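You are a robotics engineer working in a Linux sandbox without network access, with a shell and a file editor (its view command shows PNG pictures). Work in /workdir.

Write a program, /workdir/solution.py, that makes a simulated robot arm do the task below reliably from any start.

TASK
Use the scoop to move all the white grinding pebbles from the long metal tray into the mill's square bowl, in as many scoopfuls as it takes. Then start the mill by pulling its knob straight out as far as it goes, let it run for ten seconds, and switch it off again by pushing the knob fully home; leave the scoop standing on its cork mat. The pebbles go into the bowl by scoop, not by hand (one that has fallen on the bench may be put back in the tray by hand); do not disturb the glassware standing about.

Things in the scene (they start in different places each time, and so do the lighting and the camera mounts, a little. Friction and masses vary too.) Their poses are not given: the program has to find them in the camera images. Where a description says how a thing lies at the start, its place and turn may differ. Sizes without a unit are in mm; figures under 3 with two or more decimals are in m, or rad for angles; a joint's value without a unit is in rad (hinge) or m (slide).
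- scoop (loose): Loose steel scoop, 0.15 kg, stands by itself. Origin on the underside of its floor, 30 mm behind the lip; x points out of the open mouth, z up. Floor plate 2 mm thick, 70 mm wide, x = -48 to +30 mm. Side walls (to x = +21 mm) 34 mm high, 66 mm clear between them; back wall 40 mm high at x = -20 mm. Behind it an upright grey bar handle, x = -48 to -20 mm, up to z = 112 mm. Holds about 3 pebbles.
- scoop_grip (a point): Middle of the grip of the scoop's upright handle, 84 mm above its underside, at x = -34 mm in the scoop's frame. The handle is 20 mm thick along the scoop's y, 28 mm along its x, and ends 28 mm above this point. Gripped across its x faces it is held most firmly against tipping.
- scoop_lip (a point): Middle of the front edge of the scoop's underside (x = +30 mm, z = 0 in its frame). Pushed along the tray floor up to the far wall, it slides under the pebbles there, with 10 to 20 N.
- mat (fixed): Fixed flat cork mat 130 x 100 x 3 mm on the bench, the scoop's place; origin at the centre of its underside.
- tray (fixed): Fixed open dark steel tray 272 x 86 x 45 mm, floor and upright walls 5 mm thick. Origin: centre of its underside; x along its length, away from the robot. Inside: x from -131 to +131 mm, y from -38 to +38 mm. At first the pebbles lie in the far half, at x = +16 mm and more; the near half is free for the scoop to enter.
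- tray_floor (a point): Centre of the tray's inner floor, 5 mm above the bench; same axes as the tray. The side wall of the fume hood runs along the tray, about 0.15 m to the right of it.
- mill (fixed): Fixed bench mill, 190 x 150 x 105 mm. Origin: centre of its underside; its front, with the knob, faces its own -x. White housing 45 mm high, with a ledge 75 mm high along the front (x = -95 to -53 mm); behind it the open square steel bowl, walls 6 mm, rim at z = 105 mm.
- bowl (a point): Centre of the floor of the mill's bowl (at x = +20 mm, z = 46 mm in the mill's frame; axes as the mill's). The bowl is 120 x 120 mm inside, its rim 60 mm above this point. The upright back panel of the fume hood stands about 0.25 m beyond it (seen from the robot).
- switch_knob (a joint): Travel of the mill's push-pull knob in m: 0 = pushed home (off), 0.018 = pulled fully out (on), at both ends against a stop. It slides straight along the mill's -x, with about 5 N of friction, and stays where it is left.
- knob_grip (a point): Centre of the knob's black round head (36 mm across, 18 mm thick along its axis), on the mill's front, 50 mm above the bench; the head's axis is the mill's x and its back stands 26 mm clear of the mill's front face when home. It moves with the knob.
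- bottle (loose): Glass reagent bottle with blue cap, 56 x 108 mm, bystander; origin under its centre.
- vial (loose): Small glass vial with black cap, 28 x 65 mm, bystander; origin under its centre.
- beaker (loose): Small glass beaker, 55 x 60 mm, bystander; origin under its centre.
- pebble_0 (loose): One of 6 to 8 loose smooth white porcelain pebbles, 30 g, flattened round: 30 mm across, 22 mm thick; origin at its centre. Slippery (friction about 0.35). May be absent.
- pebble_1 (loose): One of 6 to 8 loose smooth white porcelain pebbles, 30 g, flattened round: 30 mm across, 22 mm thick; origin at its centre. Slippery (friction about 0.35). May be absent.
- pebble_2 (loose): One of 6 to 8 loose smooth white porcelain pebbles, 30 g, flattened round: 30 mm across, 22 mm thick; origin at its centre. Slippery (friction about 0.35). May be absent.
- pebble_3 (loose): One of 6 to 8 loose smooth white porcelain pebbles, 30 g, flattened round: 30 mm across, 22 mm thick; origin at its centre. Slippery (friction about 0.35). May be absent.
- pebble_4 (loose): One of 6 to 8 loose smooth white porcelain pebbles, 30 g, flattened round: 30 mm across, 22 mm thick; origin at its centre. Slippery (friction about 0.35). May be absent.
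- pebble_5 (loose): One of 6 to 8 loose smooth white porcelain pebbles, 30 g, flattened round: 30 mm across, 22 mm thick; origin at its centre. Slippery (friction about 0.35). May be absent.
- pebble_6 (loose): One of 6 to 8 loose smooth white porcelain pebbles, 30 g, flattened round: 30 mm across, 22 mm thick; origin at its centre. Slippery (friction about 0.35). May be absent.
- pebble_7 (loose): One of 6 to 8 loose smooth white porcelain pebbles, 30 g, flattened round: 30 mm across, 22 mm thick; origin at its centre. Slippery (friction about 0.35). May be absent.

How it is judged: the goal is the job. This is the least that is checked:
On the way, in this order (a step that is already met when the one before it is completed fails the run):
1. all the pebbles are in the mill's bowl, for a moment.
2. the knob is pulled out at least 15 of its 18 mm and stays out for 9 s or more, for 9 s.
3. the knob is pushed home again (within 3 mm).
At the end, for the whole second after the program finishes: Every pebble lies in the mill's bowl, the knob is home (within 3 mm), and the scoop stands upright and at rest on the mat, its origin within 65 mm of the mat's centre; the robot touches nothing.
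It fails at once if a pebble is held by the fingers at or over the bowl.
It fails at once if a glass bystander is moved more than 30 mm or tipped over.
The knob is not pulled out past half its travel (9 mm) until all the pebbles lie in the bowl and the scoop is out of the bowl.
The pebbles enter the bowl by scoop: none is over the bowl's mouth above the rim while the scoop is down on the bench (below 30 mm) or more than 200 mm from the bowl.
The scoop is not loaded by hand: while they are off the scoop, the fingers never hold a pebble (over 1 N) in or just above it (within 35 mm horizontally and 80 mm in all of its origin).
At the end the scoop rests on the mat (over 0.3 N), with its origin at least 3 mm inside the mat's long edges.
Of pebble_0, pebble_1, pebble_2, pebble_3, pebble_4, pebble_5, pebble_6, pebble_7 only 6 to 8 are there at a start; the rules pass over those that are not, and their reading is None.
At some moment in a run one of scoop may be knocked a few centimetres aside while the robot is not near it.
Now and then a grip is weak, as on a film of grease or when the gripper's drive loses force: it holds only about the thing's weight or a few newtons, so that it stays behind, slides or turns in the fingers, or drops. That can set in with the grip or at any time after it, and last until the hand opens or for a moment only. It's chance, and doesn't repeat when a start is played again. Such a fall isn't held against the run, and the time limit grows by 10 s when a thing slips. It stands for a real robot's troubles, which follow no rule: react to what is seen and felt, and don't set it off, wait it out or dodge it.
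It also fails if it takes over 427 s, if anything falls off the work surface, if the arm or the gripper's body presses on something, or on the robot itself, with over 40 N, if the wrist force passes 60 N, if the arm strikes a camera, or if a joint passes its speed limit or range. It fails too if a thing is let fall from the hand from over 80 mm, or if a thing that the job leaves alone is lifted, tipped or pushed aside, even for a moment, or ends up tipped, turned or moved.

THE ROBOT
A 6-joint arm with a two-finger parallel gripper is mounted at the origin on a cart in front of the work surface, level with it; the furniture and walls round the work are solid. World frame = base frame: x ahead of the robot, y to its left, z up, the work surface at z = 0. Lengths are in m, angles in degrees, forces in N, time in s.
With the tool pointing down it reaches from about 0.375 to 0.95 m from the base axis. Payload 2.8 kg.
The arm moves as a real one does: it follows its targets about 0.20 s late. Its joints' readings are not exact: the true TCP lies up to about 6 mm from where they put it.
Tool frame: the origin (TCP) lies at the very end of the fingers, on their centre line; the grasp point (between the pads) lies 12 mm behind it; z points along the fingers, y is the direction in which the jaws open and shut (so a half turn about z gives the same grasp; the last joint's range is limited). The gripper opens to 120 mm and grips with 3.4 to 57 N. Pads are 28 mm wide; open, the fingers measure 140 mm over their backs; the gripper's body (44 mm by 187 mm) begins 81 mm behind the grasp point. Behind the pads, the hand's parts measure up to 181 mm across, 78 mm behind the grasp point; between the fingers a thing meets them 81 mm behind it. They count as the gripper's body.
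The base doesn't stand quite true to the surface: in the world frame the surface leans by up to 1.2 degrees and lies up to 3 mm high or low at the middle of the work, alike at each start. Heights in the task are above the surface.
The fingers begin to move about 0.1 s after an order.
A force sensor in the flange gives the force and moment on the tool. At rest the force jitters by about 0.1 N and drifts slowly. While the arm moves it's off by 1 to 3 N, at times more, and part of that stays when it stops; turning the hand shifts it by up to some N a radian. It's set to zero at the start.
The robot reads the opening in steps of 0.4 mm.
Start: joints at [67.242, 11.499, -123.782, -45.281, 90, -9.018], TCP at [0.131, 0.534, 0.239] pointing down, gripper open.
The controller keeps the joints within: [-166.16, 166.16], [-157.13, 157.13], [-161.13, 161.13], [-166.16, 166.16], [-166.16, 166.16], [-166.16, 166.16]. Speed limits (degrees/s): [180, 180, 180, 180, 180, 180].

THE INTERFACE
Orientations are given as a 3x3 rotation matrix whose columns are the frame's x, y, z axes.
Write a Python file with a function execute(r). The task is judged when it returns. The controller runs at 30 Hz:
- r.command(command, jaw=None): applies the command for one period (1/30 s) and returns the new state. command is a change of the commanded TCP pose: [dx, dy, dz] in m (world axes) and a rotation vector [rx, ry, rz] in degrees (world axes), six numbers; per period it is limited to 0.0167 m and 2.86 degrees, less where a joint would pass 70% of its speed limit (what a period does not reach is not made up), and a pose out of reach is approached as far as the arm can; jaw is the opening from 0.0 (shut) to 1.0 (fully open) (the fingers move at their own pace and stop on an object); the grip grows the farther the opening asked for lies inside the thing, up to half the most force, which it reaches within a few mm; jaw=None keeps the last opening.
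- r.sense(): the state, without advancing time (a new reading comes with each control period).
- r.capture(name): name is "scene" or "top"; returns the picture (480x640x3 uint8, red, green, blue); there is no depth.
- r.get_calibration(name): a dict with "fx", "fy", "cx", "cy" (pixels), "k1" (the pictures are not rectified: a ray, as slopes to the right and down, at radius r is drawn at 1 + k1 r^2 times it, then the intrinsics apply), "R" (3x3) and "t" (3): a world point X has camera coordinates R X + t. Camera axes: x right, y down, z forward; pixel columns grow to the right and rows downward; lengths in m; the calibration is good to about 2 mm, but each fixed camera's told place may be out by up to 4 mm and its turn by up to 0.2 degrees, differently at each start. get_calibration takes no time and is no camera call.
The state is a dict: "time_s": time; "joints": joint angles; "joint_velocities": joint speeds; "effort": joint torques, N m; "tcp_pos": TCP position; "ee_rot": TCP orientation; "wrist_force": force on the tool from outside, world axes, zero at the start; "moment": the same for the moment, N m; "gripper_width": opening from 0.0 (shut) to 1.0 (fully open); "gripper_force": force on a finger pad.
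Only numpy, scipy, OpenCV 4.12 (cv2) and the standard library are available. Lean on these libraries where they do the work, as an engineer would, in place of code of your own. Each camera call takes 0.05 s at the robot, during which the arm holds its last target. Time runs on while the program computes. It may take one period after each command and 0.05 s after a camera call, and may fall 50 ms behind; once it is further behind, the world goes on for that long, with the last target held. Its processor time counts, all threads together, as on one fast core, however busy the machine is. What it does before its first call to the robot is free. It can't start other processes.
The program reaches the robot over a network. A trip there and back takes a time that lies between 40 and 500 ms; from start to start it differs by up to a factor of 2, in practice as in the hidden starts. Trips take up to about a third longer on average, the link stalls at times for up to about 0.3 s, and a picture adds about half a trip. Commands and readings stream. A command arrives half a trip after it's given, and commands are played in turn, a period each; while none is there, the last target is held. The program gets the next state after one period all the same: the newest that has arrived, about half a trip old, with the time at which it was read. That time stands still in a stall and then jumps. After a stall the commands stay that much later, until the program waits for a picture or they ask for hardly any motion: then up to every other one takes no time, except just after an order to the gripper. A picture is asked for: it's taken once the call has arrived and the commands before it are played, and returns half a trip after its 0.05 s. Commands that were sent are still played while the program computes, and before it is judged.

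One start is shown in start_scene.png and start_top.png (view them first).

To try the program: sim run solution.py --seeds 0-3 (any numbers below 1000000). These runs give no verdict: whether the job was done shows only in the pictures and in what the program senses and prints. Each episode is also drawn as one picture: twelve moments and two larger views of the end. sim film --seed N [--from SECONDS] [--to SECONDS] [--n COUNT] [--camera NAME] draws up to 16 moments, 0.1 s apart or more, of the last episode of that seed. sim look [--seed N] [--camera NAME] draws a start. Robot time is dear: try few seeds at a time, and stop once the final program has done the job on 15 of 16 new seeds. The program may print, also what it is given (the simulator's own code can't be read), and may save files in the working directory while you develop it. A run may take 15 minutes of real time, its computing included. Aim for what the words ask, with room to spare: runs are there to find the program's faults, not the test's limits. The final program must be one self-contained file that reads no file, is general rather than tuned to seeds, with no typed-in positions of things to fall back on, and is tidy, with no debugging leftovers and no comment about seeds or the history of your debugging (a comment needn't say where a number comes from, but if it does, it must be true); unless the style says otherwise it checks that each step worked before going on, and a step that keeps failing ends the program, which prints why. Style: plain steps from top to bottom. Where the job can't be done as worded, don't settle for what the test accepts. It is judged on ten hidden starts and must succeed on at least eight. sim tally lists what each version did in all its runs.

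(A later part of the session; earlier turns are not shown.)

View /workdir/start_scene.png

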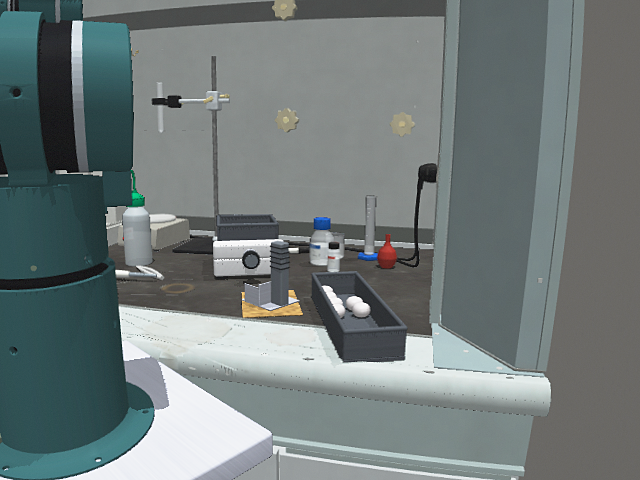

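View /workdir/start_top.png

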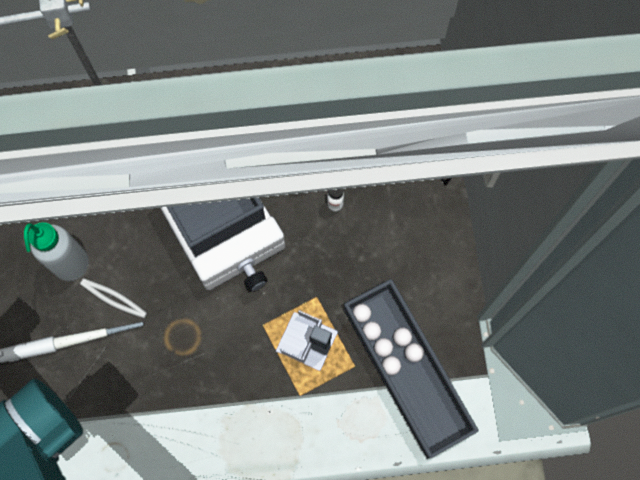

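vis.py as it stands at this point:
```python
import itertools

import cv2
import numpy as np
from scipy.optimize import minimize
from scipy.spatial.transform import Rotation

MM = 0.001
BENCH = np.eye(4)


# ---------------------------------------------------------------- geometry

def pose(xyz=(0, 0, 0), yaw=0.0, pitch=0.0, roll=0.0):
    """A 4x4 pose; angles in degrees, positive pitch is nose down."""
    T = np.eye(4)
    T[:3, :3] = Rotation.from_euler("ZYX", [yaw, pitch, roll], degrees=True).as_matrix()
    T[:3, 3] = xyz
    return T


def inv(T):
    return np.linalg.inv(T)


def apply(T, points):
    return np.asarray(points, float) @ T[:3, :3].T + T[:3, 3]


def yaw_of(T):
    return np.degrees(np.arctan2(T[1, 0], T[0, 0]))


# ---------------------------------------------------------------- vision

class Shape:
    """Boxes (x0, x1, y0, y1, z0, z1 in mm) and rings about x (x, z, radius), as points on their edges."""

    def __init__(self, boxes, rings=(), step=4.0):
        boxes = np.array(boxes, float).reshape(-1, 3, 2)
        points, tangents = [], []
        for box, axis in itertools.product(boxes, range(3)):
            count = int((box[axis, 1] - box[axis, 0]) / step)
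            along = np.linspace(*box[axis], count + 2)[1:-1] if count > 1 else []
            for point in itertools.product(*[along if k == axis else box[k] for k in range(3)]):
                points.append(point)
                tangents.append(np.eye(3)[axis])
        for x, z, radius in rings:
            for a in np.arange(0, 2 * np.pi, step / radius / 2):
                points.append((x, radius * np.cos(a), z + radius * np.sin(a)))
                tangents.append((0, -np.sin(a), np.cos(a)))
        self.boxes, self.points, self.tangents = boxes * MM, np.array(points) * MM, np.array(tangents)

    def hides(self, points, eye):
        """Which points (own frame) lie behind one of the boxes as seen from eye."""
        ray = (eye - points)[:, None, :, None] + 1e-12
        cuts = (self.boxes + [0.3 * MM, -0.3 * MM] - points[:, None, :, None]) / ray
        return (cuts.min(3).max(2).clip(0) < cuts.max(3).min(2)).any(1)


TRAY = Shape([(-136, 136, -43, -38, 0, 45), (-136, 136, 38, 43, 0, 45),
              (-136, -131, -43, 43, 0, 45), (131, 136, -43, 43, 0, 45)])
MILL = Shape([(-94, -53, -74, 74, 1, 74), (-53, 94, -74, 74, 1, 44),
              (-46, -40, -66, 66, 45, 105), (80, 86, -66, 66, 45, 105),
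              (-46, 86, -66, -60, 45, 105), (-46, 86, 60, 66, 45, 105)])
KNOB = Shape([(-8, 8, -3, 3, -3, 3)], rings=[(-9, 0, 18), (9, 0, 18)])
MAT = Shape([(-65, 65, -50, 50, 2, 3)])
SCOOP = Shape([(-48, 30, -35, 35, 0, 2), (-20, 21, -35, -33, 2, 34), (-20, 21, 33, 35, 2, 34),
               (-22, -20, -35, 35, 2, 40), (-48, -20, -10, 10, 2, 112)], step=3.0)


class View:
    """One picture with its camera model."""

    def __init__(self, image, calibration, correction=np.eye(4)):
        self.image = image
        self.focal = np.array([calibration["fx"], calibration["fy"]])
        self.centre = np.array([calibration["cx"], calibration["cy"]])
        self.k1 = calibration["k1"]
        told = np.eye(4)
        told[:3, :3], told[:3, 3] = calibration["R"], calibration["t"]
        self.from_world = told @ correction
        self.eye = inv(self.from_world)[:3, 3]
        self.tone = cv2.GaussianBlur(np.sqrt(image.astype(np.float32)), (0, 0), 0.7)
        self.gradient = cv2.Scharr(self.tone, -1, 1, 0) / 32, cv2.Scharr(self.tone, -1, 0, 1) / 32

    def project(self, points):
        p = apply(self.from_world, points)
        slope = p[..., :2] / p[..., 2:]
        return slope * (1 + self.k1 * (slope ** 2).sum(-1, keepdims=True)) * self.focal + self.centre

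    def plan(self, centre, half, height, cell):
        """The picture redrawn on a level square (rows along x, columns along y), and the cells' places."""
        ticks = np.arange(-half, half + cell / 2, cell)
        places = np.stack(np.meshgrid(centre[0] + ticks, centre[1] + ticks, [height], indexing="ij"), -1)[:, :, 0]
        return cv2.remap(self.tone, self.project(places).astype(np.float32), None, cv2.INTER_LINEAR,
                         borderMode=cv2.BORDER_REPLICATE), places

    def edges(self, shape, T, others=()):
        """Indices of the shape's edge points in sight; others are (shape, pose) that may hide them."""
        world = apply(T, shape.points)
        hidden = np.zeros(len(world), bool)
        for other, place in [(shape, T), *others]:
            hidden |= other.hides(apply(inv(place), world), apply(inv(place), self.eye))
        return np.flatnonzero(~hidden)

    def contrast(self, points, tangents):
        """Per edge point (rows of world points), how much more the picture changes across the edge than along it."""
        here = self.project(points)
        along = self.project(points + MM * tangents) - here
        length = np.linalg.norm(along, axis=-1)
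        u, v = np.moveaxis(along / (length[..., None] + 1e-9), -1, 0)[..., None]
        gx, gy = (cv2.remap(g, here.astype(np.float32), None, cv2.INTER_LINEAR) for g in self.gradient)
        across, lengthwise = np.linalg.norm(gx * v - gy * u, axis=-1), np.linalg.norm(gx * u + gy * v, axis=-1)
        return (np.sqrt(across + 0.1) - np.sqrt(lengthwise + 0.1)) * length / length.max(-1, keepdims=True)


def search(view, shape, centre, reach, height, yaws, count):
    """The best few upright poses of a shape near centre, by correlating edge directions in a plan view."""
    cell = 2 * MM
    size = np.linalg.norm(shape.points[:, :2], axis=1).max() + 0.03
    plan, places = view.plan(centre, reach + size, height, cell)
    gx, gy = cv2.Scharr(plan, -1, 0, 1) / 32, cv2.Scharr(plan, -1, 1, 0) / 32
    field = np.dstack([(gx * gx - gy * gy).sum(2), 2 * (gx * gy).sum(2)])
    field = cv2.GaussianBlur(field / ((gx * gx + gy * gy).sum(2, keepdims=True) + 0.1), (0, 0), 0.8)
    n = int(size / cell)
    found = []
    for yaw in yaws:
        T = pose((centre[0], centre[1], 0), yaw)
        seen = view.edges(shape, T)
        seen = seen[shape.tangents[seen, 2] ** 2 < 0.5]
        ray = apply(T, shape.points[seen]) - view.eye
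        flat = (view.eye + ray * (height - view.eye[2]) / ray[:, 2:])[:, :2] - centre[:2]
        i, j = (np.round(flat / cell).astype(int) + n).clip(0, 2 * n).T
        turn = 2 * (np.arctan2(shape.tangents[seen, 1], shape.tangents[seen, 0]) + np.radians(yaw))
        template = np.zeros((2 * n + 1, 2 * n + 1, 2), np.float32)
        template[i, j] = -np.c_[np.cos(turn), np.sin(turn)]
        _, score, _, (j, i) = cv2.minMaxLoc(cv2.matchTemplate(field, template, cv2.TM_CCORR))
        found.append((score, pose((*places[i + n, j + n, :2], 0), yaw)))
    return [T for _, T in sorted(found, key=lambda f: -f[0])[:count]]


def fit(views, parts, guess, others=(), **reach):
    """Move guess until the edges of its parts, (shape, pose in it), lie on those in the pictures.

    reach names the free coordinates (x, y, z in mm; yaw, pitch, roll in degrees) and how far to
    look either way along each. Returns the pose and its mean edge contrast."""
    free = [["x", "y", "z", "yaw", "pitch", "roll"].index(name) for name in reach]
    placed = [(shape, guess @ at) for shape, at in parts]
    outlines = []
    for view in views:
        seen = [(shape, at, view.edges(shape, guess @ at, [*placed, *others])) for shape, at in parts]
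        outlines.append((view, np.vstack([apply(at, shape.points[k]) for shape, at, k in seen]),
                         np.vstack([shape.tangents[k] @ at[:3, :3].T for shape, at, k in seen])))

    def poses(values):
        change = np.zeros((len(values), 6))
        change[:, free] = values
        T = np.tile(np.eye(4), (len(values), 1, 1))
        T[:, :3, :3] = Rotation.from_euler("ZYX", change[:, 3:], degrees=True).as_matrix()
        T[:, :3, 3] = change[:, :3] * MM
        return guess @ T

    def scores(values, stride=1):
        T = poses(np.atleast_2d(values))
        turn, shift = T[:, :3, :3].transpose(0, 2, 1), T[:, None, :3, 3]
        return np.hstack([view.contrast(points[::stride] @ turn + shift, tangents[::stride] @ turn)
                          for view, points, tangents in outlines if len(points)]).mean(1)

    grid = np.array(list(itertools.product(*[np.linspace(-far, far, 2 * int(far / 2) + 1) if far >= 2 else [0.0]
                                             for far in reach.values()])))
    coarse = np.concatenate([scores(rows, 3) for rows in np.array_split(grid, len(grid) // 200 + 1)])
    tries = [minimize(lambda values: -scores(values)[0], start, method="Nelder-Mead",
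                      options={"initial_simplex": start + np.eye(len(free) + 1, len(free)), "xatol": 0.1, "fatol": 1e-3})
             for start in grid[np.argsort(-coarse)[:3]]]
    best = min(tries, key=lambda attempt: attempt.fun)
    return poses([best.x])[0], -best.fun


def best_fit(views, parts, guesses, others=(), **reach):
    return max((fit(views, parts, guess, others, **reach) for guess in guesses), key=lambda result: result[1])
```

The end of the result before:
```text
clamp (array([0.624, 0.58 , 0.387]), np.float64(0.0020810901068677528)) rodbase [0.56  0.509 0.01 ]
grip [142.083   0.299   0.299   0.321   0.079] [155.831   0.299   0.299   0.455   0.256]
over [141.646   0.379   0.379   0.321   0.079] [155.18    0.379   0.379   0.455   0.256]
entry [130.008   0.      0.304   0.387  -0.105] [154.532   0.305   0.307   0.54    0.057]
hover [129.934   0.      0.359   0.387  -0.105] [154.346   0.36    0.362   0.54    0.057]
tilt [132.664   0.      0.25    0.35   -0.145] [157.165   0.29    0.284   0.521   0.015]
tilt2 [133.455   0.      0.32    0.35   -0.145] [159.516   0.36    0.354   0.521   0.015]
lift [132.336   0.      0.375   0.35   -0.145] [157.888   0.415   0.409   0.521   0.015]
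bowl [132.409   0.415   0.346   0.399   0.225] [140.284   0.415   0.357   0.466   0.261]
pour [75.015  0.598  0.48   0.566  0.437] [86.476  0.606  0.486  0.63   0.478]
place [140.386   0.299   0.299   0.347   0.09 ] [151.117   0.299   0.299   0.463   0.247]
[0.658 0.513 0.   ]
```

```bash
cd /workdir; cat > solution.py <<'E'
"""Scoop the pebbles from the tray into the mill, stand the scoop on its mat and run the mill for ten seconds.

Things are found by laying their edges on the edges in the two cameras' pictures. All poses are
4x4 matrices in the world as the top camera sees it; the scene camera and the arm are aligned to
that at the start. The hand's frame has its origin at the fingertips, x along the jaws' travel
and z up the hand, so that a hand pointing straight down has no pitch or roll.
"""
import itertools

import cv2
import numpy as np
from scipy.optimize import minimize
from scipy.spatial.transform import Rotation

MM = 0.001
PERIOD = 1 / 30
HERE = np.eye(4)


class Failure(Exception):
    """The job cannot go on."""


class Slip(Exception):
    """The scoop is no longer held as it was gripped."""


# ---------------------------------------------------------------- geometry

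def pose(xyz=(0, 0, 0), yaw=0.0, pitch=0.0, roll=0.0):
    """A pose from a place in m and angles in degrees; positive pitch is nose down."""
    T = np.eye(4)
    T[:3, :3] = Rotation.from_euler("ZYX", [yaw, pitch, roll], degrees=True).as_matrix()
    T[:3, 3] = xyz
    return T


def at(x=0.0, y=0.0, z=0.0, **turn):
    """A pose from a place in mm."""
    return pose(np.array([x, y, z]) * MM, **turn)


def angles(T):
    """Yaw, pitch and roll. Yaw runs from -80 to 280 degrees, the span that the last joint serves."""
    yaw, pitch, roll = Rotation.from_matrix(T[:3, :3]).as_euler("ZYX", degrees=True)
    return np.array([(yaw + 80) % 360 - 80, pitch, roll])


def inv(T):
    return np.linalg.inv(T)


def apply(T, points):
    return np.asarray(points, float) @ T[:3, :3].T + T[:3, 3]


def place_in(frame, T):
    """Where T's origin lies in frame, in mm."""
    return (inv(frame) @ T)[:3, 3] / MM


def turn_between(A, B):
    return np.degrees(Rotation.from_matrix(A[:3, :3].T @ B[:3, :3]).magnitude())


def at_height(T, z):
    T = T.copy()
    T[2, 3] = z
    return T


class Shape:
    """Boxes (x0, x1, y0, y1, z0, z1) and rings about x (x, radius) in mm, as points along their edges."""

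    def __init__(self, boxes, rings=(), step=4.0):
        boxes = np.array(boxes, float).reshape(-1, 3, 2)
        points, tangents = [], []
        for box, axis in itertools.product(boxes, range(3)):
            count = int((box[axis, 1] - box[axis, 0]) / step)
            along = np.linspace(*box[axis], count + 2)[1:-1] if count > 1 else []
            for point in itertools.product(*[along if k == axis else box[k] for k in range(3)]):
                points.append(point)
                tangents.append(np.eye(3)[axis])
        for x, radius in rings:
            for a in np.arange(0, 2 * np.pi, step / radius / 2):
                points.append((x, radius * np.cos(a), radius * np.sin(a)))
                tangents.append((0, -np.sin(a), np.cos(a)))
        self.boxes, self.points, self.tangents = boxes * MM, np.array(points) * MM, np.array(tangents)

    def hides(self, points, eye):
        """Which points lie behind one of the boxes as seen from eye, all in the shape's frame."""
        ray = (eye - points)[:, None, :, None] + 1e-12
        cuts = (self.boxes + [0.3 * MM, -0.3 * MM] - points[:, None, :, None]) / ray
        return (cuts.min(3).max(2).clip(0) < cuts.max(3).min(2)).any(1)


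TRAY = Shape([(-136, 136, -43, -38, 0, 45), (-136, 136, 38, 43, 0, 45),
              (-136, -131, -43, 43, 0, 45), (131, 136, -43, 43, 0, 45)])
MILL = Shape([(-94, -53, -74, 74, 1, 74), (-53, 94, -74, 74, 1, 44),
              (-46, -40, -66, 66, 45, 105), (80, 86, -66, 66, 45, 105),
              (-46, 86, -66, -60, 45, 105), (-46, 86, 60, 66, 45, 105)])
KNOB = Shape([(-8, 8, -3, 3, -3, 3)], rings=[(-9, 18), (9, 18)])
MAT = Shape([(-65, 65, -50, 50, 2, 3)])
SCOOP = Shape([(-48, 30, -35, 35, 0, 2), (-20, 21, -35, -33, 2, 34), (-20, 21, 33, 35, 2, 34),
               (-22, -20, -35, 35, 2, 40), (-48, -20, -10, 10, 2, 112)], step=3.0)
HAND = Shape([(-93.5, 93.5, -22, 22, 100, 182), (-87.5, 87.5, -20.5, 20.5, 182, 182.5)])
FINGER = Shape([(-5, 5, -13.5, 13.5, 0, 88)], step=3.0)

KNOB_HOME = at(-130, 0, 50)             # in the mill's frame
GRIP = at(-34, 0, 56)                   # the hand in the scoop's frame: low on the handle, across its x faces
LIP, HEEL = at(30), at(-48)             # front and rear edge of the scoop's underside
TCP_IN_HAND = pose(yaw=-90, roll=180)
WORK_CENTRE, WORK_REACH = (0.52, 0.15), 0.25    # the part of the bench that is searched
CARRY_HEIGHT = 135 * MM                 # of the scoop's underside: clears the bowl and the glassware
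CARRY_PITCH = -22                       # leaning back keeps the pebbles against the back wall
PUSH_PITCH = 2                          # nose down, so that the lip is what meets the floor


# ---------------------------------------------------------------- vision

class View:
    """One picture with its camera model."""

    def __init__(self, image, calibration, correction):
        self.focal = np.array([calibration["fx"], calibration["fy"]])
        self.centre = np.array([calibration["cx"], calibration["cy"]])
        self.k1 = calibration["k1"]
        told = np.eye(4)
        told[:3, :3], told[:3, 3] = calibration["R"], calibration["t"]
        self.from_world = told @ correction
        self.eye = inv(self.from_world)[:3, 3]
        self.tone = cv2.GaussianBlur(np.sqrt(image.astype(np.float32)), (0, 0), 0.7)
        self.gradient = cv2.Scharr(self.tone, -1, 1, 0) / 32, cv2.Scharr(self.tone, -1, 0, 1) / 32

    def project(self, points):
        p = apply(self.from_world, points)
        slope = p[..., :2] / p[..., 2:]
        return slope * (1 + self.k1 * (slope ** 2).sum(-1, keepdims=True)) * self.focal + self.centre

    def plan(self, frame, half_x, half_y, cell):
        """The picture redrawn on a rectangle in frame's xy plane (rows along x), and the cells' places."""
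        ticks = [np.arange(-half, half + cell / 2, cell) for half in (half_x, half_y)]
        places = apply(frame, np.stack(np.meshgrid(*ticks, [0], indexing="ij"), -1)[:, :, 0])
        return cv2.remap(self.tone, self.project(places).astype(np.float32), None, cv2.INTER_LINEAR,
                         borderMode=cv2.BORDER_REPLICATE), places

    def edges(self, shape, T, others=()):
        """Indices of the shape's edge points in sight; others are (shape, pose) that may hide them."""
        world = apply(T, shape.points)
        hidden = np.zeros(len(world), bool)
        for other, place in [(shape, T), *others]:
            hidden |= other.hides(apply(inv(place), world), apply(inv(place), self.eye))
        return np.flatnonzero(~hidden)

    def contrast(self, points, tangents):
        """For rows of edge points, how much more the picture changes across the edge than along it."""
        here = self.project(points)
        along = self.project(points + MM * tangents) - here
        length = np.linalg.norm(along, axis=-1)
        u, v = np.moveaxis(along / (length[..., None] + 1e-9), -1, 0)[..., None]
        gx, gy = (cv2.remap(g, here.astype(np.float32), None, cv2.INTER_LINEAR) for g in self.gradient)
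        across, lengthwise = np.linalg.norm(gx * v - gy * u, axis=-1), np.linalg.norm(gx * u + gy * v, axis=-1)
        return (np.sqrt(across + 0.1) - np.sqrt(lengthwise + 0.1)) * length / length.max(-1, keepdims=True)


def search(view, shape, centre, reach, base, level, yaws, count):
    """The likeliest poses of a shape standing at height base within reach of centre.

    Its edge directions are correlated with those in a plan view drawn at height level."""
    cell = 2 * MM
    size = np.linalg.norm(shape.points[:, :2], axis=1).max() + 0.03
    plan, places = view.plan(pose((*centre, level)), reach + size, reach + size, cell)
    gx, gy = cv2.Scharr(plan, -1, 0, 1) / 32, cv2.Scharr(plan, -1, 1, 0) / 32
    field = np.dstack([(gx * gx - gy * gy).sum(2), 2 * (gx * gy).sum(2)])
    field = cv2.GaussianBlur(field / ((gx * gx + gy * gy).sum(2, keepdims=True) + 0.1), (0, 0), 0.8)
    n = int(size / cell)
    found = []
    for yaw in yaws:
        T = pose((*centre, base), yaw)
        seen = view.edges(shape, T)
        seen = seen[shape.tangents[seen, 2] ** 2 < 0.5]
        ray = apply(T, shape.points[seen]) - view.eye
        flat = (view.eye + ray * (level - view.eye[2]) / ray[:, 2:])[:, :2] - centre
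        i, j = (np.round(flat / cell).astype(int) + n).clip(0, 2 * n).T
        twice = 2 * (np.arctan2(shape.tangents[seen, 1], shape.tangents[seen, 0]) + np.radians(yaw))
        template = np.zeros((2 * n + 1, 2 * n + 1, 2), np.float32)
        template[i, j] = -np.c_[np.cos(twice), np.sin(twice)]
        _, score, _, (j, i) = cv2.minMaxLoc(cv2.matchTemplate(field, template, cv2.TM_CCORR))
        found.append((score, pose((*places[i + n, j + n, :2], base), yaw)))
    return [T for _, T in sorted(found, key=lambda item: -item[0])[:count]]


def fit(views, parts, guess, others=(), **reach):
    """Move guess until the edges of its parts, (shape, pose in it), lie on those in the pictures.

    reach names the free coordinates (x, y, z in mm; yaw, pitch, roll in degrees) and how far a
    coarse grid extends either way along each. Returns the pose and its mean edge contrast."""
    free = [["x", "y", "z", "yaw", "pitch", "roll"].index(name) for name in reach]
    solids = [*others, *((shape, guess @ T) for shape, T in parts)]
    outlines = []
    for view in views:
        seen = [(shape, T, view.edges(shape, guess @ T, solids)) for shape, T in parts]
        if any(len(k) for _, _, k in seen):
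            outlines.append((view, np.vstack([apply(T, shape.points[k]) for shape, T, k in seen]),
                             np.vstack([shape.tangents[k] @ T[:3, :3].T for shape, T, k in seen])))
    if not outlines:
        return guess, 0.0

    def poses(values):
        change = np.zeros((len(values), 6))
        change[:, free] = values
        T = np.tile(np.eye(4), (len(values), 1, 1))
        T[:, :3, :3] = Rotation.from_euler("ZYX", change[:, 3:], degrees=True).as_matrix()
        T[:, :3, 3] = change[:, :3] * MM
        return guess @ T

    def scores(values, stride=1):
        T = poses(np.atleast_2d(values))
        turn, shift = T[:, :3, :3].transpose(0, 2, 1), T[:, None, :3, 3]
        return np.hstack([view.contrast(points[::stride] @ turn + shift, tangents[::stride] @ turn)
                          for view, points, tangents in outlines]).mean(1)

    grid = np.array(list(itertools.product(*[np.arange(-far, far + 1, 2.0) for far in reach.values()])))
    coarse = np.concatenate([scores(rows, 3) for rows in np.array_split(grid, len(grid) // 200 + 1)])
    tries = [minimize(lambda values: -scores(values)[0], start, method="Nelder-Mead", options={
        "initial_simplex": start + np.eye(len(free) + 1, len(free)), "xatol": 0.1, "fatol": 1e-3})
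        for start in grid[np.argsort(-coarse)[:3]]]
    best = min(tries, key=lambda attempt: attempt.fun)
    return poses([best.x])[0], -best.fun


def find(view, parts, centre, reach, base, level, yaws):
    """The pose of an upright thing, and its mean edge contrast."""
    guesses = search(view, parts[0][0], centre, reach, base, level, yaws, 6)
    return max((fit([view], parts, guess, x=0, y=0, yaw=0) for guess in guesses), key=lambda result: result[1])


def find_pebbles(view, frame, half_x, half_y, least):
    """Centres of the pale discs of a pebble's size within a rectangle, no less round than least (0 to 1)."""
    cell, margin = 1.5 * MM, 24 * MM
    plan, places = view.plan(frame, half_x + margin, half_y + margin, cell)
    grey = plan.min(2)
    slope = np.dstack([cv2.Scharr(grey, -1, 0, 1), cv2.Scharr(grey, -1, 1, 0)]) / 32
    slope /= np.linalg.norm(slope, axis=2, keepdims=True) + 0.12
    spokes = np.moveaxis(np.mgrid[-12:13, -12:13], 0, -1) * cell
    radius = np.linalg.norm(spokes, axis=2, keepdims=True)
    ring = np.exp(-((radius - 13.5 * MM) / (2 * MM)) ** 2)
    inward = -spokes / (radius + 1e-9) * ring / ring.sum()
    roundness = sum(cv2.filter2D(slope[..., k], -1, inward[..., k]) for k in range(2))
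    pale = cv2.blur(grey, (7, 7)) > 10.5
    peaks = (roundness == cv2.dilate(roundness, np.ones((15, 15)))) & (roundness > least) & pale
    return places[peaks & (np.abs(apply(inv(frame), places)[..., :2]) <= (half_x, half_y)).all(-1)]


# ---------------------------------------------------------------- motion

class Arm:
    """Streams hand poses to the controller, and watches the wrist force and the grip meanwhile."""

    def __init__(self, robot):
        self.robot = robot
        self.state = robot.sense()
        self.offset = np.eye(4)         # from the arm's own readings to the cameras' world
        self.target = self.pose
        self.jaw = 120 * MM
        self.watch_grip = False

    @property
    def pose(self):
        T = np.eye(4)
        T[:3, :3], T[:3, 3] = self.state["ee_rot"], self.state["tcp_pos"]
        return self.offset @ T @ inv(TCP_IN_HAND)

    @property
    def opening(self):
        return self.state["gripper_width"] * 120 * MM

    def grips(self, width):
        return abs(self.opening - width) < 4 * MM and self.state["gripper_force"] > 12

    def step(self, T):
        turn = Rotation.from_matrix(T[:3, :3] @ self.target[:3, :3].T).as_rotvec(degrees=True)
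        self.state = self.robot.command([*(T[:3, 3] - self.target[:3, 3]), *turn], self.jaw / (120 * MM))
        self.target = T
        if self.watch_grip and not self.grips(28 * MM):
            raise Slip(f"the fingers are {self.opening / MM:.0f} mm apart with {self.state['gripper_force']:.0f} N")

    def wait(self, seconds):
        """Hold the target; returns the mean wrist force meanwhile."""
        forces = []
        for _ in range(max(1, round(seconds / PERIOD))):
            self.step(self.target)
            forces.append(self.state["wrist_force"])
        return np.mean(forces, 0)

    def settle(self):
        """Wait until the readings show the arm at rest."""
        self.wait(0.6)
        for _ in range(10):
            before, then = self.pose, self.state["time_s"]
            self.wait(0.2)
            if self.state["time_s"] > then + 0.1 and np.linalg.norm(place_in(before, self.pose)) < 0.3:
                return

    def set_jaw(self, opening):
        self.jaw = opening
        self.wait(1.4)

    def move(self, goal, tool=HERE, speed=0.2, spin=45, limit=None):
        """Take tool (a pose in the hand) straight to goal.

        With a limit, the move ends where the wrist force has changed by that many N, and returns that force."""
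        zero = self.wait(0.2) if limit else None
        start = self.target @ tool
        shift, first, turn = goal[:3, 3] - start[:3, 3], angles(start), angles(goal) - angles(start)
        cruise = max(np.linalg.norm(shift) / speed, np.abs(turn).max() / spin, 0.1)
        ramp = np.hanning(5 if speed < 0.02 else 19)
        progress = np.cumsum(np.convolve(np.ones(round(cruise / PERIOD)), ramp))
        progress = np.r_[progress / progress[-1], np.ones(24 if limit else 0)]     # readings come late
        felt_before = 0.0
        for s in progress:
            self.step(pose(start[:3, 3] + s * shift, *(first + s * turn)) @ inv(tool))
            if limit:
                force = self.state["wrist_force"] - zero
                if min(np.linalg.norm(force), felt_before) > limit:
                    self.move(self.pose)
                    return force
                felt_before = np.linalg.norm(force)
        return None

    def go(self, goal, tool=HERE, **pace):
        """Move through free air and come to rest there, making up for any lasting error of the controller."""
        for _ in range(3):
            self.move(goal, tool, **pace)
            self.settle()
            if np.linalg.norm(place_in(self.target, self.pose)) < 1.5:
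                return
            self.target = self.pose
        if np.linalg.norm(place_in(goal, self.pose @ tool)) > 5:
            raise Failure("the arm does not reach a pose that it needs")


# ---------------------------------------------------------------- the job

class Job:
    def __init__(self, robot):
        self.robot = robot
        self.arm = Arm(robot)
        self.parked = self.arm.pose
        self.corrections = {"top": HERE, "scene": HERE}
        self.tray = self.mill = self.mat = self.scoop = self.knob = None
        self.held = None                # the scoop's pose in the hand
        self.loaded = False             # whether there may be pebbles on the scoop
        self.far_end_swept = False      # whether a sweep has followed the last pebble seen in the tray

    def say(self, text):
        print(f"{self.arm.state['time_s']:5.1f} s  {text}")

    def look(self, camera):
        return View(self.robot.capture(camera), self.robot.get_calibration(camera), self.corrections[camera])

    def hand_parts(self):
        x = self.arm.opening / MM / 2 + 5
        return [(HAND, HERE), (FINGER, at(x)), (FINGER, at(-x))]

    def obstacles(self):
        """What may stand between a camera and the scoop."""
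        return [(TRAY, self.tray), (MILL, self.mill), *((shape, self.arm.pose @ T) for shape, T in self.hand_parts())]

    def park(self):
        """Take the empty hand up and out of the cameras' way."""
        self.arm.move(at_height(self.arm.target, max(self.arm.target[2, 3], 0.19)), speed=0.12)
        self.arm.go(self.parked, speed=0.3, spin=70)

    # ------------------------------------------------------------ finding things

    def survey(self):
        """Find the fixed things from above and align the scene camera on them."""
        top, scene = self.look("top"), self.look("scene")
        wanted = {"tray": ([(TRAY, HERE)], 45 * MM, np.arange(-10, 110, 2), 0.25),
                  "mill": ([(MILL, HERE), (KNOB, KNOB_HOME)], 80 * MM, np.arange(-10, 110, 3), 0.15),
                  "mat": ([(MAT, HERE)], 3 * MM, np.arange(-40, 140, 3), 0.45)}
        found = []
        for name, (parts, level, yaws, least) in wanted.items():
            T, score = find(top, parts, WORK_CENTRE, WORK_REACH, 0, level, yaws)
            if score < least:
                raise Failure(f"the {name} cannot be found")
            found.append(T)
        self.tray, self.mill, self.mat = found
        self.knob, _ = fit([top], [(KNOB, HERE)], self.mill @ KNOB_HOME, x=2)
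        self.scoop = self.mat
        self.find_scoop(top)
        things = [(TRAY, self.tray), (MILL, self.mill), (MAT, self.mat), (SCOOP, self.scoop)]
        seen, _ = fit([scene], [(shape, inv(self.tray) @ T) for shape, T in things], self.tray, y=12, z=8)
        self.corrections["scene"] = seen @ inv(self.tray)
        self.first_view = top

    def find_scoop(self, top):
        """Find the scoop standing near the place where it was last."""
        T, score = find(top, [(SCOOP, HERE)], self.scoop[:2, 3], 0.11, 3 * MM, 3 * MM, np.arange(0, 360, 5))
        self.say(f"scoop at {np.round(T[:2, 3], 3)}, turned {angles(T)[0]:.0f} degrees (match {score:.2f})")
        if score < 0.25:
            raise Failure("the scoop cannot be found standing")
        self.scoop = T

    def align_hand(self, views):
        """Measure how far the hand is from where the joints put it."""
        seen, score = fit(views, self.hand_parts(), self.arm.pose, x=12, y=12, z=10)
        if score < 0.2:
            raise Failure("the hand cannot be seen where it should be")
        shift = pose(seen[:3, 3] - self.arm.pose[:3, 3])
        self.arm.offset, self.arm.target = shift @ self.arm.offset, shift @ self.arm.target
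        self.say(f"hand offset {np.round(self.arm.offset[:3, 3] / MM, 1)} mm (match {score:.2f})")

    def check_hold(self):
        """See the scoop in the fingers, where it can slide and roll; returns its pose in the hand."""
        views, parts, hand = [self.look("scene")], [(SCOOP, inv(GRIP))], self.arm.pose
        expected = hand @ self.held @ GRIP
        near, near_score = fit(views, parts, expected, self.obstacles(), y=2, z=2, roll=0)
        far, far_score = fit(views, parts, expected @ at(z=-16), self.obstacles(), y=8, z=30, roll=12)
        seen, score = (far, far_score) if far_score > 1.3 * near_score else (near, near_score)
        _, y, z = place_in(hand, seen)
        self.say(f"hold y {y:.1f} z {z:.1f} roll {angles(inv(hand) @ seen)[2]:.1f} match {near_score:.2f} {far_score:.2f}")
        if score < 0.15:
            raise Slip("the scoop is not seen in the fingers")
        held = inv(hand) @ seen @ inv(GRIP)
        if abs(y) > 7 or abs(z) > 7 or turn_between(hand, seen) > 7:
            self.held = held
            raise Slip("the scoop has shifted in the fingers")
        return held

    def pebbles_in_tray(self, top):
        """The pebbles' places along the tray in mm."""
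        centres = find_pebbles(top, self.tray @ at(z=16), 124 * MM, 31 * MM, 0.5)
        return apply(inv(self.tray), centres)[:, 0] / MM

    def tray_is_bare(self, top):
        """Whether the whole floor shows dark: no pebble on it and no part of the hood in the way."""
        grey = top.plan(self.tray @ at(z=16), 130 * MM, 32 * MM, 2 * MM)[0].min(2)
        return np.count_nonzero(grey > min(12, 1.35 * np.median(grey))) < 10

    # ------------------------------------------------------------ handling the scoop

    def pick_up_scoop(self):
        arm = self.arm
        for _ in range(4):
            arm.jaw = 120 * MM
            arm.go(self.scoop @ at(z=80) @ GRIP, speed=0.25, spin=70)
            views = [self.look("top"), self.look("scene")]
            self.align_hand(views)
            seen, score = fit(views, [(SCOOP, HERE)], self.scoop, self.obstacles(), x=20, y=20, yaw=0)
            self.say(f"check {np.round(place_in(self.scoop, seen), 1)} {turn_between(self.scoop, seen):.1f} {score:.2f}")
            if score > 0.15 and np.linalg.norm(place_in(self.scoop, seen)) < 6 and turn_between(self.scoop, seen) < 6:
                arm.jaw = 64 * MM
                arm.go(self.scoop @ at(z=68) @ GRIP)
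                if (arm.move(self.scoop @ at(z=48) @ GRIP, speed=0.015, limit=8) is None
                        and arm.move(self.scoop @ GRIP, speed=0.05, limit=12) is None):
                    arm.set_jaw(0)
                    if arm.grips(28 * MM):
                        self.held, arm.watch_grip = inv(GRIP), True
                        return
                    self.say("the grip on the scoop is no good")
                    arm.set_jaw(64 * MM)
            self.park()
            self.find_scoop(self.look("top"))
        raise Failure("the scoop cannot be gripped")

    def lift_scoop(self):
        """Raise the scoop to carrying height, leaning it back first if it is loaded."""
        arm, tool = self.arm, self.held @ HEEL
        heel = arm.target @ tool
        if self.loaded:
            yaw = angles(heel)[0]
            heel = pose(heel[:3, 3], yaw) @ at(-10, 0, 3, pitch=CARRY_PITCH)
            arm.move(heel, tool, spin=12)
        arm.go(at_height(heel, heel[2, 3] + 35 * MM), tool, speed=0.05)
        self.check_hold()
        arm.move(at_height(heel, CARRY_HEIGHT), tool, speed=0.12)

    def travel(self, goal):
        """Take the scoop at carrying height to above goal."""
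        arm, tool = self.arm, self.held @ HEEL
        heel = arm.target @ tool
        if heel[2, 3] < CARRY_HEIGHT - 5 * MM:
            arm.move(at_height(heel, CARRY_HEIGHT), tool, speed=0.12)
        arm.move(at_height(goal @ HEEL, CARRY_HEIGHT), tool, speed=0.15 if self.loaded else 0.25)

    def set_down(self, place):
        """Lower the scoop on to place, let go, park, and see where it stands."""
        arm = self.arm
        arm.watch_grip = False
        if (arm.target @ self.held)[2, 3] > 50 * MM:
            arm.move(at_height(place, 45 * MM), self.held, speed=0.1)
        arm.settle()
        if arm.move(at_height(place, 12 * MM), self.held, speed=0.02, spin=15, limit=8) is None:
            arm.move(at_height(place, -3 * MM), self.held, speed=0.006, limit=4)
        self.let_go()

    def let_go(self):
        self.arm.watch_grip = False
        self.scoop, self.held = self.arm.pose @ self.held, None
        self.arm.set_jaw(64 * MM)
        self.park()
        self.find_scoop(self.look("top"))

    def place_on_mat(self):
        """Crosswise on the mat and a little away from the knob, which leaves the fingers room there."""
        away = -np.sign(place_in(self.mat, self.knob)[0])
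        return self.mat @ at(12 * away, 9, 3, yaw=90)

    def recover(self, slip):
        """Get a slipping scoop standing and out of the hand, so that it can be gripped afresh."""
        self.say(f"slip: {slip}")
        self.arm.watch_grip = False
        self.arm.settle()
        scoop = self.arm.pose @ self.held
        if self.arm.opening < 15 * MM:
            self.let_go()
        elif scoop[2, 3] < 55 * MM:
            self.set_down(pose(scoop[:3, 3], angles(scoop)[0]))
        else:
            self.travel(self.place_on_mat() @ at(pitch=CARRY_PITCH / 2))
            self.set_down(self.place_on_mat())

    # ------------------------------------------------------------ scooping

    def enter_tray(self, x):
        """Lower the scoop between the tray's walls until its lip, at x mm, meets the floor.

        Returns the lip's y and z in the tray."""
        arm, y = self.arm, 0.0
        self.travel(self.tray @ at(x, pitch=PUSH_PITCH) @ inv(LIP))
        for _ in range(4):
            arm.go(self.tray @ at(x, y, 56, pitch=PUSH_PITCH), self.held @ LIP, speed=0.12)
            self.held = self.check_hold()
            lip = self.held @ LIP
            arm.go(self.tray @ at(x, y, 51, pitch=PUSH_PITCH), lip)
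            moment = np.array(arm.state["moment"])
            force = arm.move(self.tray @ at(x, y, 38, pitch=PUSH_PITCH), lip, speed=0.008, limit=5)
            if force is None:
                break
            twist = (arm.state["moment"] - moment) @ self.tray[:3, 0]
            y -= 2.5 * np.sign(twist)
            self.say(f"the scoop met the tray's rim {force} {twist}")
        else:
            raise Failure("the scoop does not go into the tray")
        if arm.move(self.tray @ at(x, y, 11, pitch=PUSH_PITCH), lip, speed=0.025, limit=10) is not None:
            raise Slip("the scoop is stopped above the tray's floor")
        if arm.move(self.tray @ at(x, y, -3, pitch=PUSH_PITCH), lip, speed=0.004, limit=4) is None:
            raise Slip("the scoop gives way against the tray's floor")
        z = place_in(self.tray, arm.target @ lip)[2]
        self.say(f"floor {z:.1f}")
        return y, z

    def sweep(self, pebbles):
        """Push the scoop under the pebbles, leaving room at the far wall for those that it cannot hold."""
        start = min([*pebbles, 75]) - 22
        if start < -50:
            raise Failure("a pebble lies too near the tray's near wall to get the scoop behind it")
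        end = 132 - 30 * np.ceil(max(len(pebbles) - 4, 0) / 2)
        y, z = self.enter_tray(start)
        self.loaded = True
        lip = self.held @ LIP
        force = self.arm.move(self.tray @ at(end - 25, y, z, pitch=PUSH_PITCH), lip, speed=0.012, limit=12)
        force2 = self.arm.move(self.tray @ at(end, y, z, pitch=PUSH_PITCH), lip, speed=0.007, limit=16)
        reached = place_in(self.tray, self.arm.pose @ lip)[0]
        self.say(f"pushed to {reached:.0f} of {end} {force} {force2}")
        self.arm.move(self.tray @ at(reached - 3, y, z, pitch=PUSH_PITCH), lip)
        return reached > 120

    def pour(self):
        """Carry the load over the bowl and tip it in from just inside the rim."""
        arm, lip = self.arm, self.held @ LIP
        bowl = self.mill @ at(20, yaw=-12)      # the turn keeps the wrist from the retort stand behind the mill
        above = bowl @ at(-55, pitch=CARRY_PITCH) @ inv(HEEL)
        self.travel(above)
        arm.settle()
        self.check_hold()
        arm.move(bowl @ at(20, 0, 118), lip, spin=25)
        arm.move(bowl @ at(0, 0, 96, pitch=35), lip, spin=22)
        for x in (-6, 0, -6):
            arm.move(bowl @ at(x, 0, 98, pitch=35), lip)
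        arm.wait(0.5)
        arm.move(bowl @ at(10, 0, 136, pitch=PUSH_PITCH), lip, spin=35)
        self.loaded = False

    def empty_tray(self):
        """Scoop and pour until no pebble is left in the tray, then stand the scoop on its mat."""
        slips = 0
        for _ in range(12):
            try:
                if not self.loaded:
                    top = self.look("top")
                    pebbles = self.pebbles_in_tray(top)
                    self.say(f"{len(pebbles)} pebbles seen in the tray")
                    done = len(pebbles) == 0 and (self.far_end_swept or self.tray_is_bare(top))
                if self.held is None:
                    self.pick_up_scoop()
                    self.lift_scoop()
                if not self.loaded:
                    if done:
                        self.travel(self.place_on_mat())
                        self.set_down(self.place_on_mat())
                        return
                    self.far_end_swept = self.sweep(pebbles) and len(pebbles) == 0
                    self.lift_scoop()
                self.pour()
            except Slip as slip:
                slips += 1
                if slips > 4:
                    raise Failure("the scoop keeps slipping")
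                self.recover(slip)
        raise Failure("the tray does not get empty")

    def keep_scoop_on_mat(self):
        """With the arm parked, see that the scoop stands in its place, and put it back if it does not."""
        for _ in range(4):
            self.find_scoop(self.look("top"))
            if np.linalg.norm(place_in(self.place_on_mat(), self.scoop)) < 12:
                return
            try:
                self.pick_up_scoop()
                self.lift_scoop()
                self.travel(self.place_on_mat())
                self.set_down(self.place_on_mat())
            except Slip as slip:
                self.recover(slip)
        raise Failure("the scoop does not stay on its mat")

    # ------------------------------------------------------------ the knob

    def knob_grip(self, out, above=0):
        """The hand's pose for gripping the knob from above when that is out mm from home."""
        return self.mill @ KNOB_HOME @ at(-out, 0, above - 12, yaw=90)

    def reach_knob(self, out):
        self.arm.jaw = 120 * MM
        self.arm.go(self.knob_grip(out, 110), speed=0.25, spin=70)
        self.align_hand([self.look("top"), self.look("scene")])
        self.arm.jaw = 58 * MM
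        self.arm.go(self.knob_grip(out, 110))
        self.arm.go(self.knob_grip(out, 40), speed=0.1)
        if self.arm.move(self.knob_grip(out), speed=0.02, limit=8) is not None:
            raise Failure("something is in the fingers' way at the knob")

    def slide_knob(self, start, end):
        """Slide the knob from start to its stop at end (mm out), which is known by the force there."""
        arm, sign = self.arm, np.sign(end - start)
        for _ in range(4):
            arm.set_jaw(0)
            force = None
            if arm.grips(36 * MM):
                force = arm.move(self.knob_grip(start + 25 * sign), speed=0.007, limit=14)
            self.say(f"knob {place_in(self.mill @ KNOB_HOME, arm.pose)} {force} {arm.opening}")
            arm.set_jaw(58 * MM)
            if force is not None and sign * force @ self.mill[:3, 0] > 11:
                return
            self.say("the fingers slipped on the knob")
            start = 9
            arm.go(self.knob_grip(start))
        raise Failure("the knob does not reach its stop")

    def run_mill(self):
        self.reach_knob(0)
        self.slide_knob(0, 18)
        started = self.arm.state["time_s"] - 1.4
        self.say("the mill is on")
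        self.arm.go(self.knob_grip(18))
        while self.arm.state["time_s"] < started + 8:       # gripping and pushing take the rest
            self.arm.wait(0.1)
        self.slide_knob(18, 0)
        self.park()

    def keep_knob_home(self):
        for _ in range(3):
            seen, _ = fit([self.look("top")], [(KNOB, HERE)], self.knob @ at(-8), x=10)
            out = -place_in(self.knob, seen)[0]
            if out < 2.5:
                self.say(f"the mill is off {out:.1f}")
                return
            self.reach_knob(out)
            self.slide_knob(out, 0)
            self.park()
        raise Failure("the knob does not go home")


def execute(r):
    job = Job(r)
    try:
        job.survey()
        job.empty_tray()
        job.keep_scoop_on_mat()
        job.run_mill()
        job.keep_knob_home()
        job.keep_scoop_on_mat()
        job.say("done")
    except Failure as failure:
        job.say(f"stopped: {failure}")
E
cat > dbg.py <<'E'

_execute=execute
def execute(r):
    import pickle,time
    S=[];P=[]
    class R:
        def sense(s): return r.sense()
        def get_calibration(s,n): return r.get_calibration(n)
        def command(s,c,j=None):
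            st=r.command(c,j);S.append((c,j,st));return st
        def capture(s,n):
            im=r.capture(n);P.append((n,im,r.get_calibration(n),r.sense()));return im
    k=int(time.time()*1000)%10**7;print('log',k)
    try: _execute(R())
    finally: pickle.dump((S,P),open(f'd/r{k}.pkl','wb'))
E
cat > go.sh <<'E'
cat solution.py dbg.py > x.py; sim run x.py --seeds $1 $2
E
time sh go.sh 1-2 --film
```

```text
seed 1: ran (255.76 s, 6.67 s of it while the program computed)
  peaks (forces smoothed over 0.04 s; joint_speed as a share of its limit): {'wrist_N': 40.85, 'joint_speed': 0.35}
  printed:
    log 7726929
      0.0 s  scoop at [0.4   0.122], turned 62 degrees (match 0.44)
      0.0 s  7 pebbles seen in the tray
      8.8 s  hand offset [-0.3  5.5  4. ] mm (match 0.59)
      8.8 s  check [ 1.7 -0.2  0. ] 0.1 0.25
     20.1 s  hold y 0.9 z 1.8 roll 0.0 match 0.44 0.44
     25.6 s  hold y 0.5 z 2.1 roll 1.2 match 0.44 0.43
     36.4 s  floor 5.1
     46.5 s  pushed to 72 of 72.0 None None
     51.9 s  hold y -0.1 z 2.2 roll 1.1 match 0.43 0.39
     57.2 s  hold y -0.1 z 4.3 roll 2.9 match 0.28 0.29
     65.6 s  3 pebbles seen in the tray
     69.9 s  hold y 1.5 z 2.9 roll 1.0 match 0.34 0.35
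     81.2 s  floor 4.5
     93.4 s  pushed to 120 of 132.0 [  2.74755878   0.27135306 -12.25562704] [ -9.04847943 -11.74413118   8.82332771]
     98.8 s  hold y 1.1 z 2.6 roll 1.1 match 0.44 0.40
    103.8 s  hold y 1.5 z 4.6 roll 1.6 match 0.29 0.28
    112.2 s  0 pebbles seen in the tray
    116.6 s  hold y 1.8 z 2.5 roll 1.5 match 0.37 0.38
    127.6 s  floor 4.2
    140.3 s  pushed to 128 of 132.0 [  1.58472146   1.15137518 -11.84321677] None
    145.7 s  hold y 1.1 z 2.0 roll 1.4 match 0.38 0.35
    150.8 s  hold y 1.9 z 4.2 roll 1.5 match 0.29 0.28
    159.2 s  0 pebbles seen in the tray
    177.4 s  scoop at [0.366 0.078], turned 127 degrees (match 0.40)
    177.4 s  scoop at [0.366 0.078], turned 127 degrees (match 0.40)
    182.9 s  hand offset [0.2 4.  3.9] mm (match 0.63)
    182.9 s  check [ 0.2 -2.9  0. ] 0.4 0.21
    194.3 s  hold y 1.9 z 0.7 roll -0.3 match 0.44 0.45
    212.6 s  scoop at [0.391 0.115], turned 132 degrees (match 0.41)
    212.6 s  scoop at [0.391 0.115], turned 132 degrees (match 0.41)
    217.6 s  hand offset [-1.9  5.7  5.2] mm (match 0.52)
    232.4 s  knob [-17.72730822   0.93151098 -11.67745373] [  3.54225488  11.81097636 -10.75930503] 0.03550632911392405
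    233.8 s  the mill is on
    246.4 s  knob [  0.20301845   0.46568791 -12.67233326] [-9.67504363 -9.84656803  8.74232655] 0.03550632911392405
    252.7 s  the mill is off -0.0
    252.7 s  scoop at [0.391 0.115], turned 132 degrees (match 0.41)
    252.7 s  done
seed 2: ran (239.39 s, 7.09 s of it while the program computed)
  peaks (forces smoothed over 0.04 s; joint_speed as a share of its limit): {'wrist_N': 50.66, 'joint_speed': 0.33}
  printed:
    log 7726929
      0.0 s  scoop at [0.394 0.155], turned 71 degrees (match 0.46)
      0.0 s  8 pebbles seen in the tray
      8.6 s  hand offset [5.1 2.2 2.9] mm (match 0.54)
      8.6 s  check [ 1.  -0.7  0. ] 1.0 0.21
     19.9 s  hold y 0.4 z 0.4 roll 1.4 match 0.39 0.39
     25.3 s  hold y 2.8 z 2.0 roll -1.4 match 0.34 0.34
     35.7 s  floor 6.0
     48.5 s  pushed to 73 of 72.0 [  0.836597     0.97898524 -12.06327988] None
     53.9 s  hold y 2.0 z 2.4 roll -1.1 match 0.41 0.42
     59.1 s  hold y 1.8 z 2.9 roll 1.7 match 0.39 0.36
     67.5 s  4 pebbles seen in the tray
     71.9 s  hold y 0.9 z 1.4 roll 0.5 match 0.35 0.34
     83.0 s  floor 3.7
     92.9 s  pushed to 119 of 132.0 [  1.30137993  -0.26556805 -12.10416221] [-10.72558617 -10.00804931   9.9562608 ]
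     98.2 s  hold y 3.1 z 0.6 roll -1.9 match 0.43 0.41
    103.4 s  hold y 1.7 z 3.0 roll 1.9 match 0.42 0.38
    111.9 s  0 pebbles seen in the tray
    130.2 s  scoop at [0.424 0.121], turned 132 degrees (match 0.41)
    130.2 s  scoop at [0.424 0.121], turned 132 degrees (match 0.41)
    135.7 s  hand offset [6.  1.7 4. ] mm (match 0.66)
    135.7 s  check [-0.1  0.9  0. ] 0.1 0.21
    147.1 s  hold y 7.7 z 1.5 roll -1.1 match 0.49 0.50
    147.1 s  slip: the scoop has shifted in the fingers
    161.6 s  scoop at [0.427 0.122], turned 132 degrees (match 0.41)
    161.6 s  scoop at [0.427 0.122], turned 132 degrees (match 0.41)
    167.1 s  hand offset [6.2 1.5 3.7] mm (match 0.67)
    167.1 s  check [-1.4 -0.   0. ] 1.2 0.21
    178.5 s  hold y 5.8 z 0.2 roll -1.8 match 0.50 0.50
    196.4 s  scoop at [0.382 0.149], turned 131 degrees (match 0.48)
    196.4 s  scoop at [0.382 0.149], turned 131 degrees (match 0.48)
    201.6 s  hand offset [5.2 2.4 4.6] mm (match 0.69)
    215.9 s  knob [-18.01608106  -0.47139614 -11.4144197 ] [  5.58052784   6.5532825  -14.12580103] 0.03550632911392405
    217.4 s  the fingers slipped on the knob
    222.1 s  knob [ -9.2150321   -0.5210529  -11.60112561] [ 10.38401692   2.92150994 -12.78890733] 0.03550632911392405
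    223.5 s  the fingers slipped on the knob
    228.3 s  knob [ -9.25370004  -0.47229607 -11.53183697] [  9.63497287   3.10662249 -12.31539532] 0.03550632911392405
    229.7 s  the fingers slipped on the knob
    234.6 s  knob [ -9.50065107  -0.47984669 -12.11342392] [ 11.23464525   3.90474629 -13.13320559] 0.03550632911392405
    235.9 s  the fingers slipped on the knob
    237.7 s  stopped: the knob does not reach its stop
seed 1 drawn, picture: /workdir/pics/film_47_1.png
seed 2 drawn, picture: /workdir/pics/film_47_2.png
2 run

real	4m3.720s
user	0m0.024s
sys	0m0.014s
```

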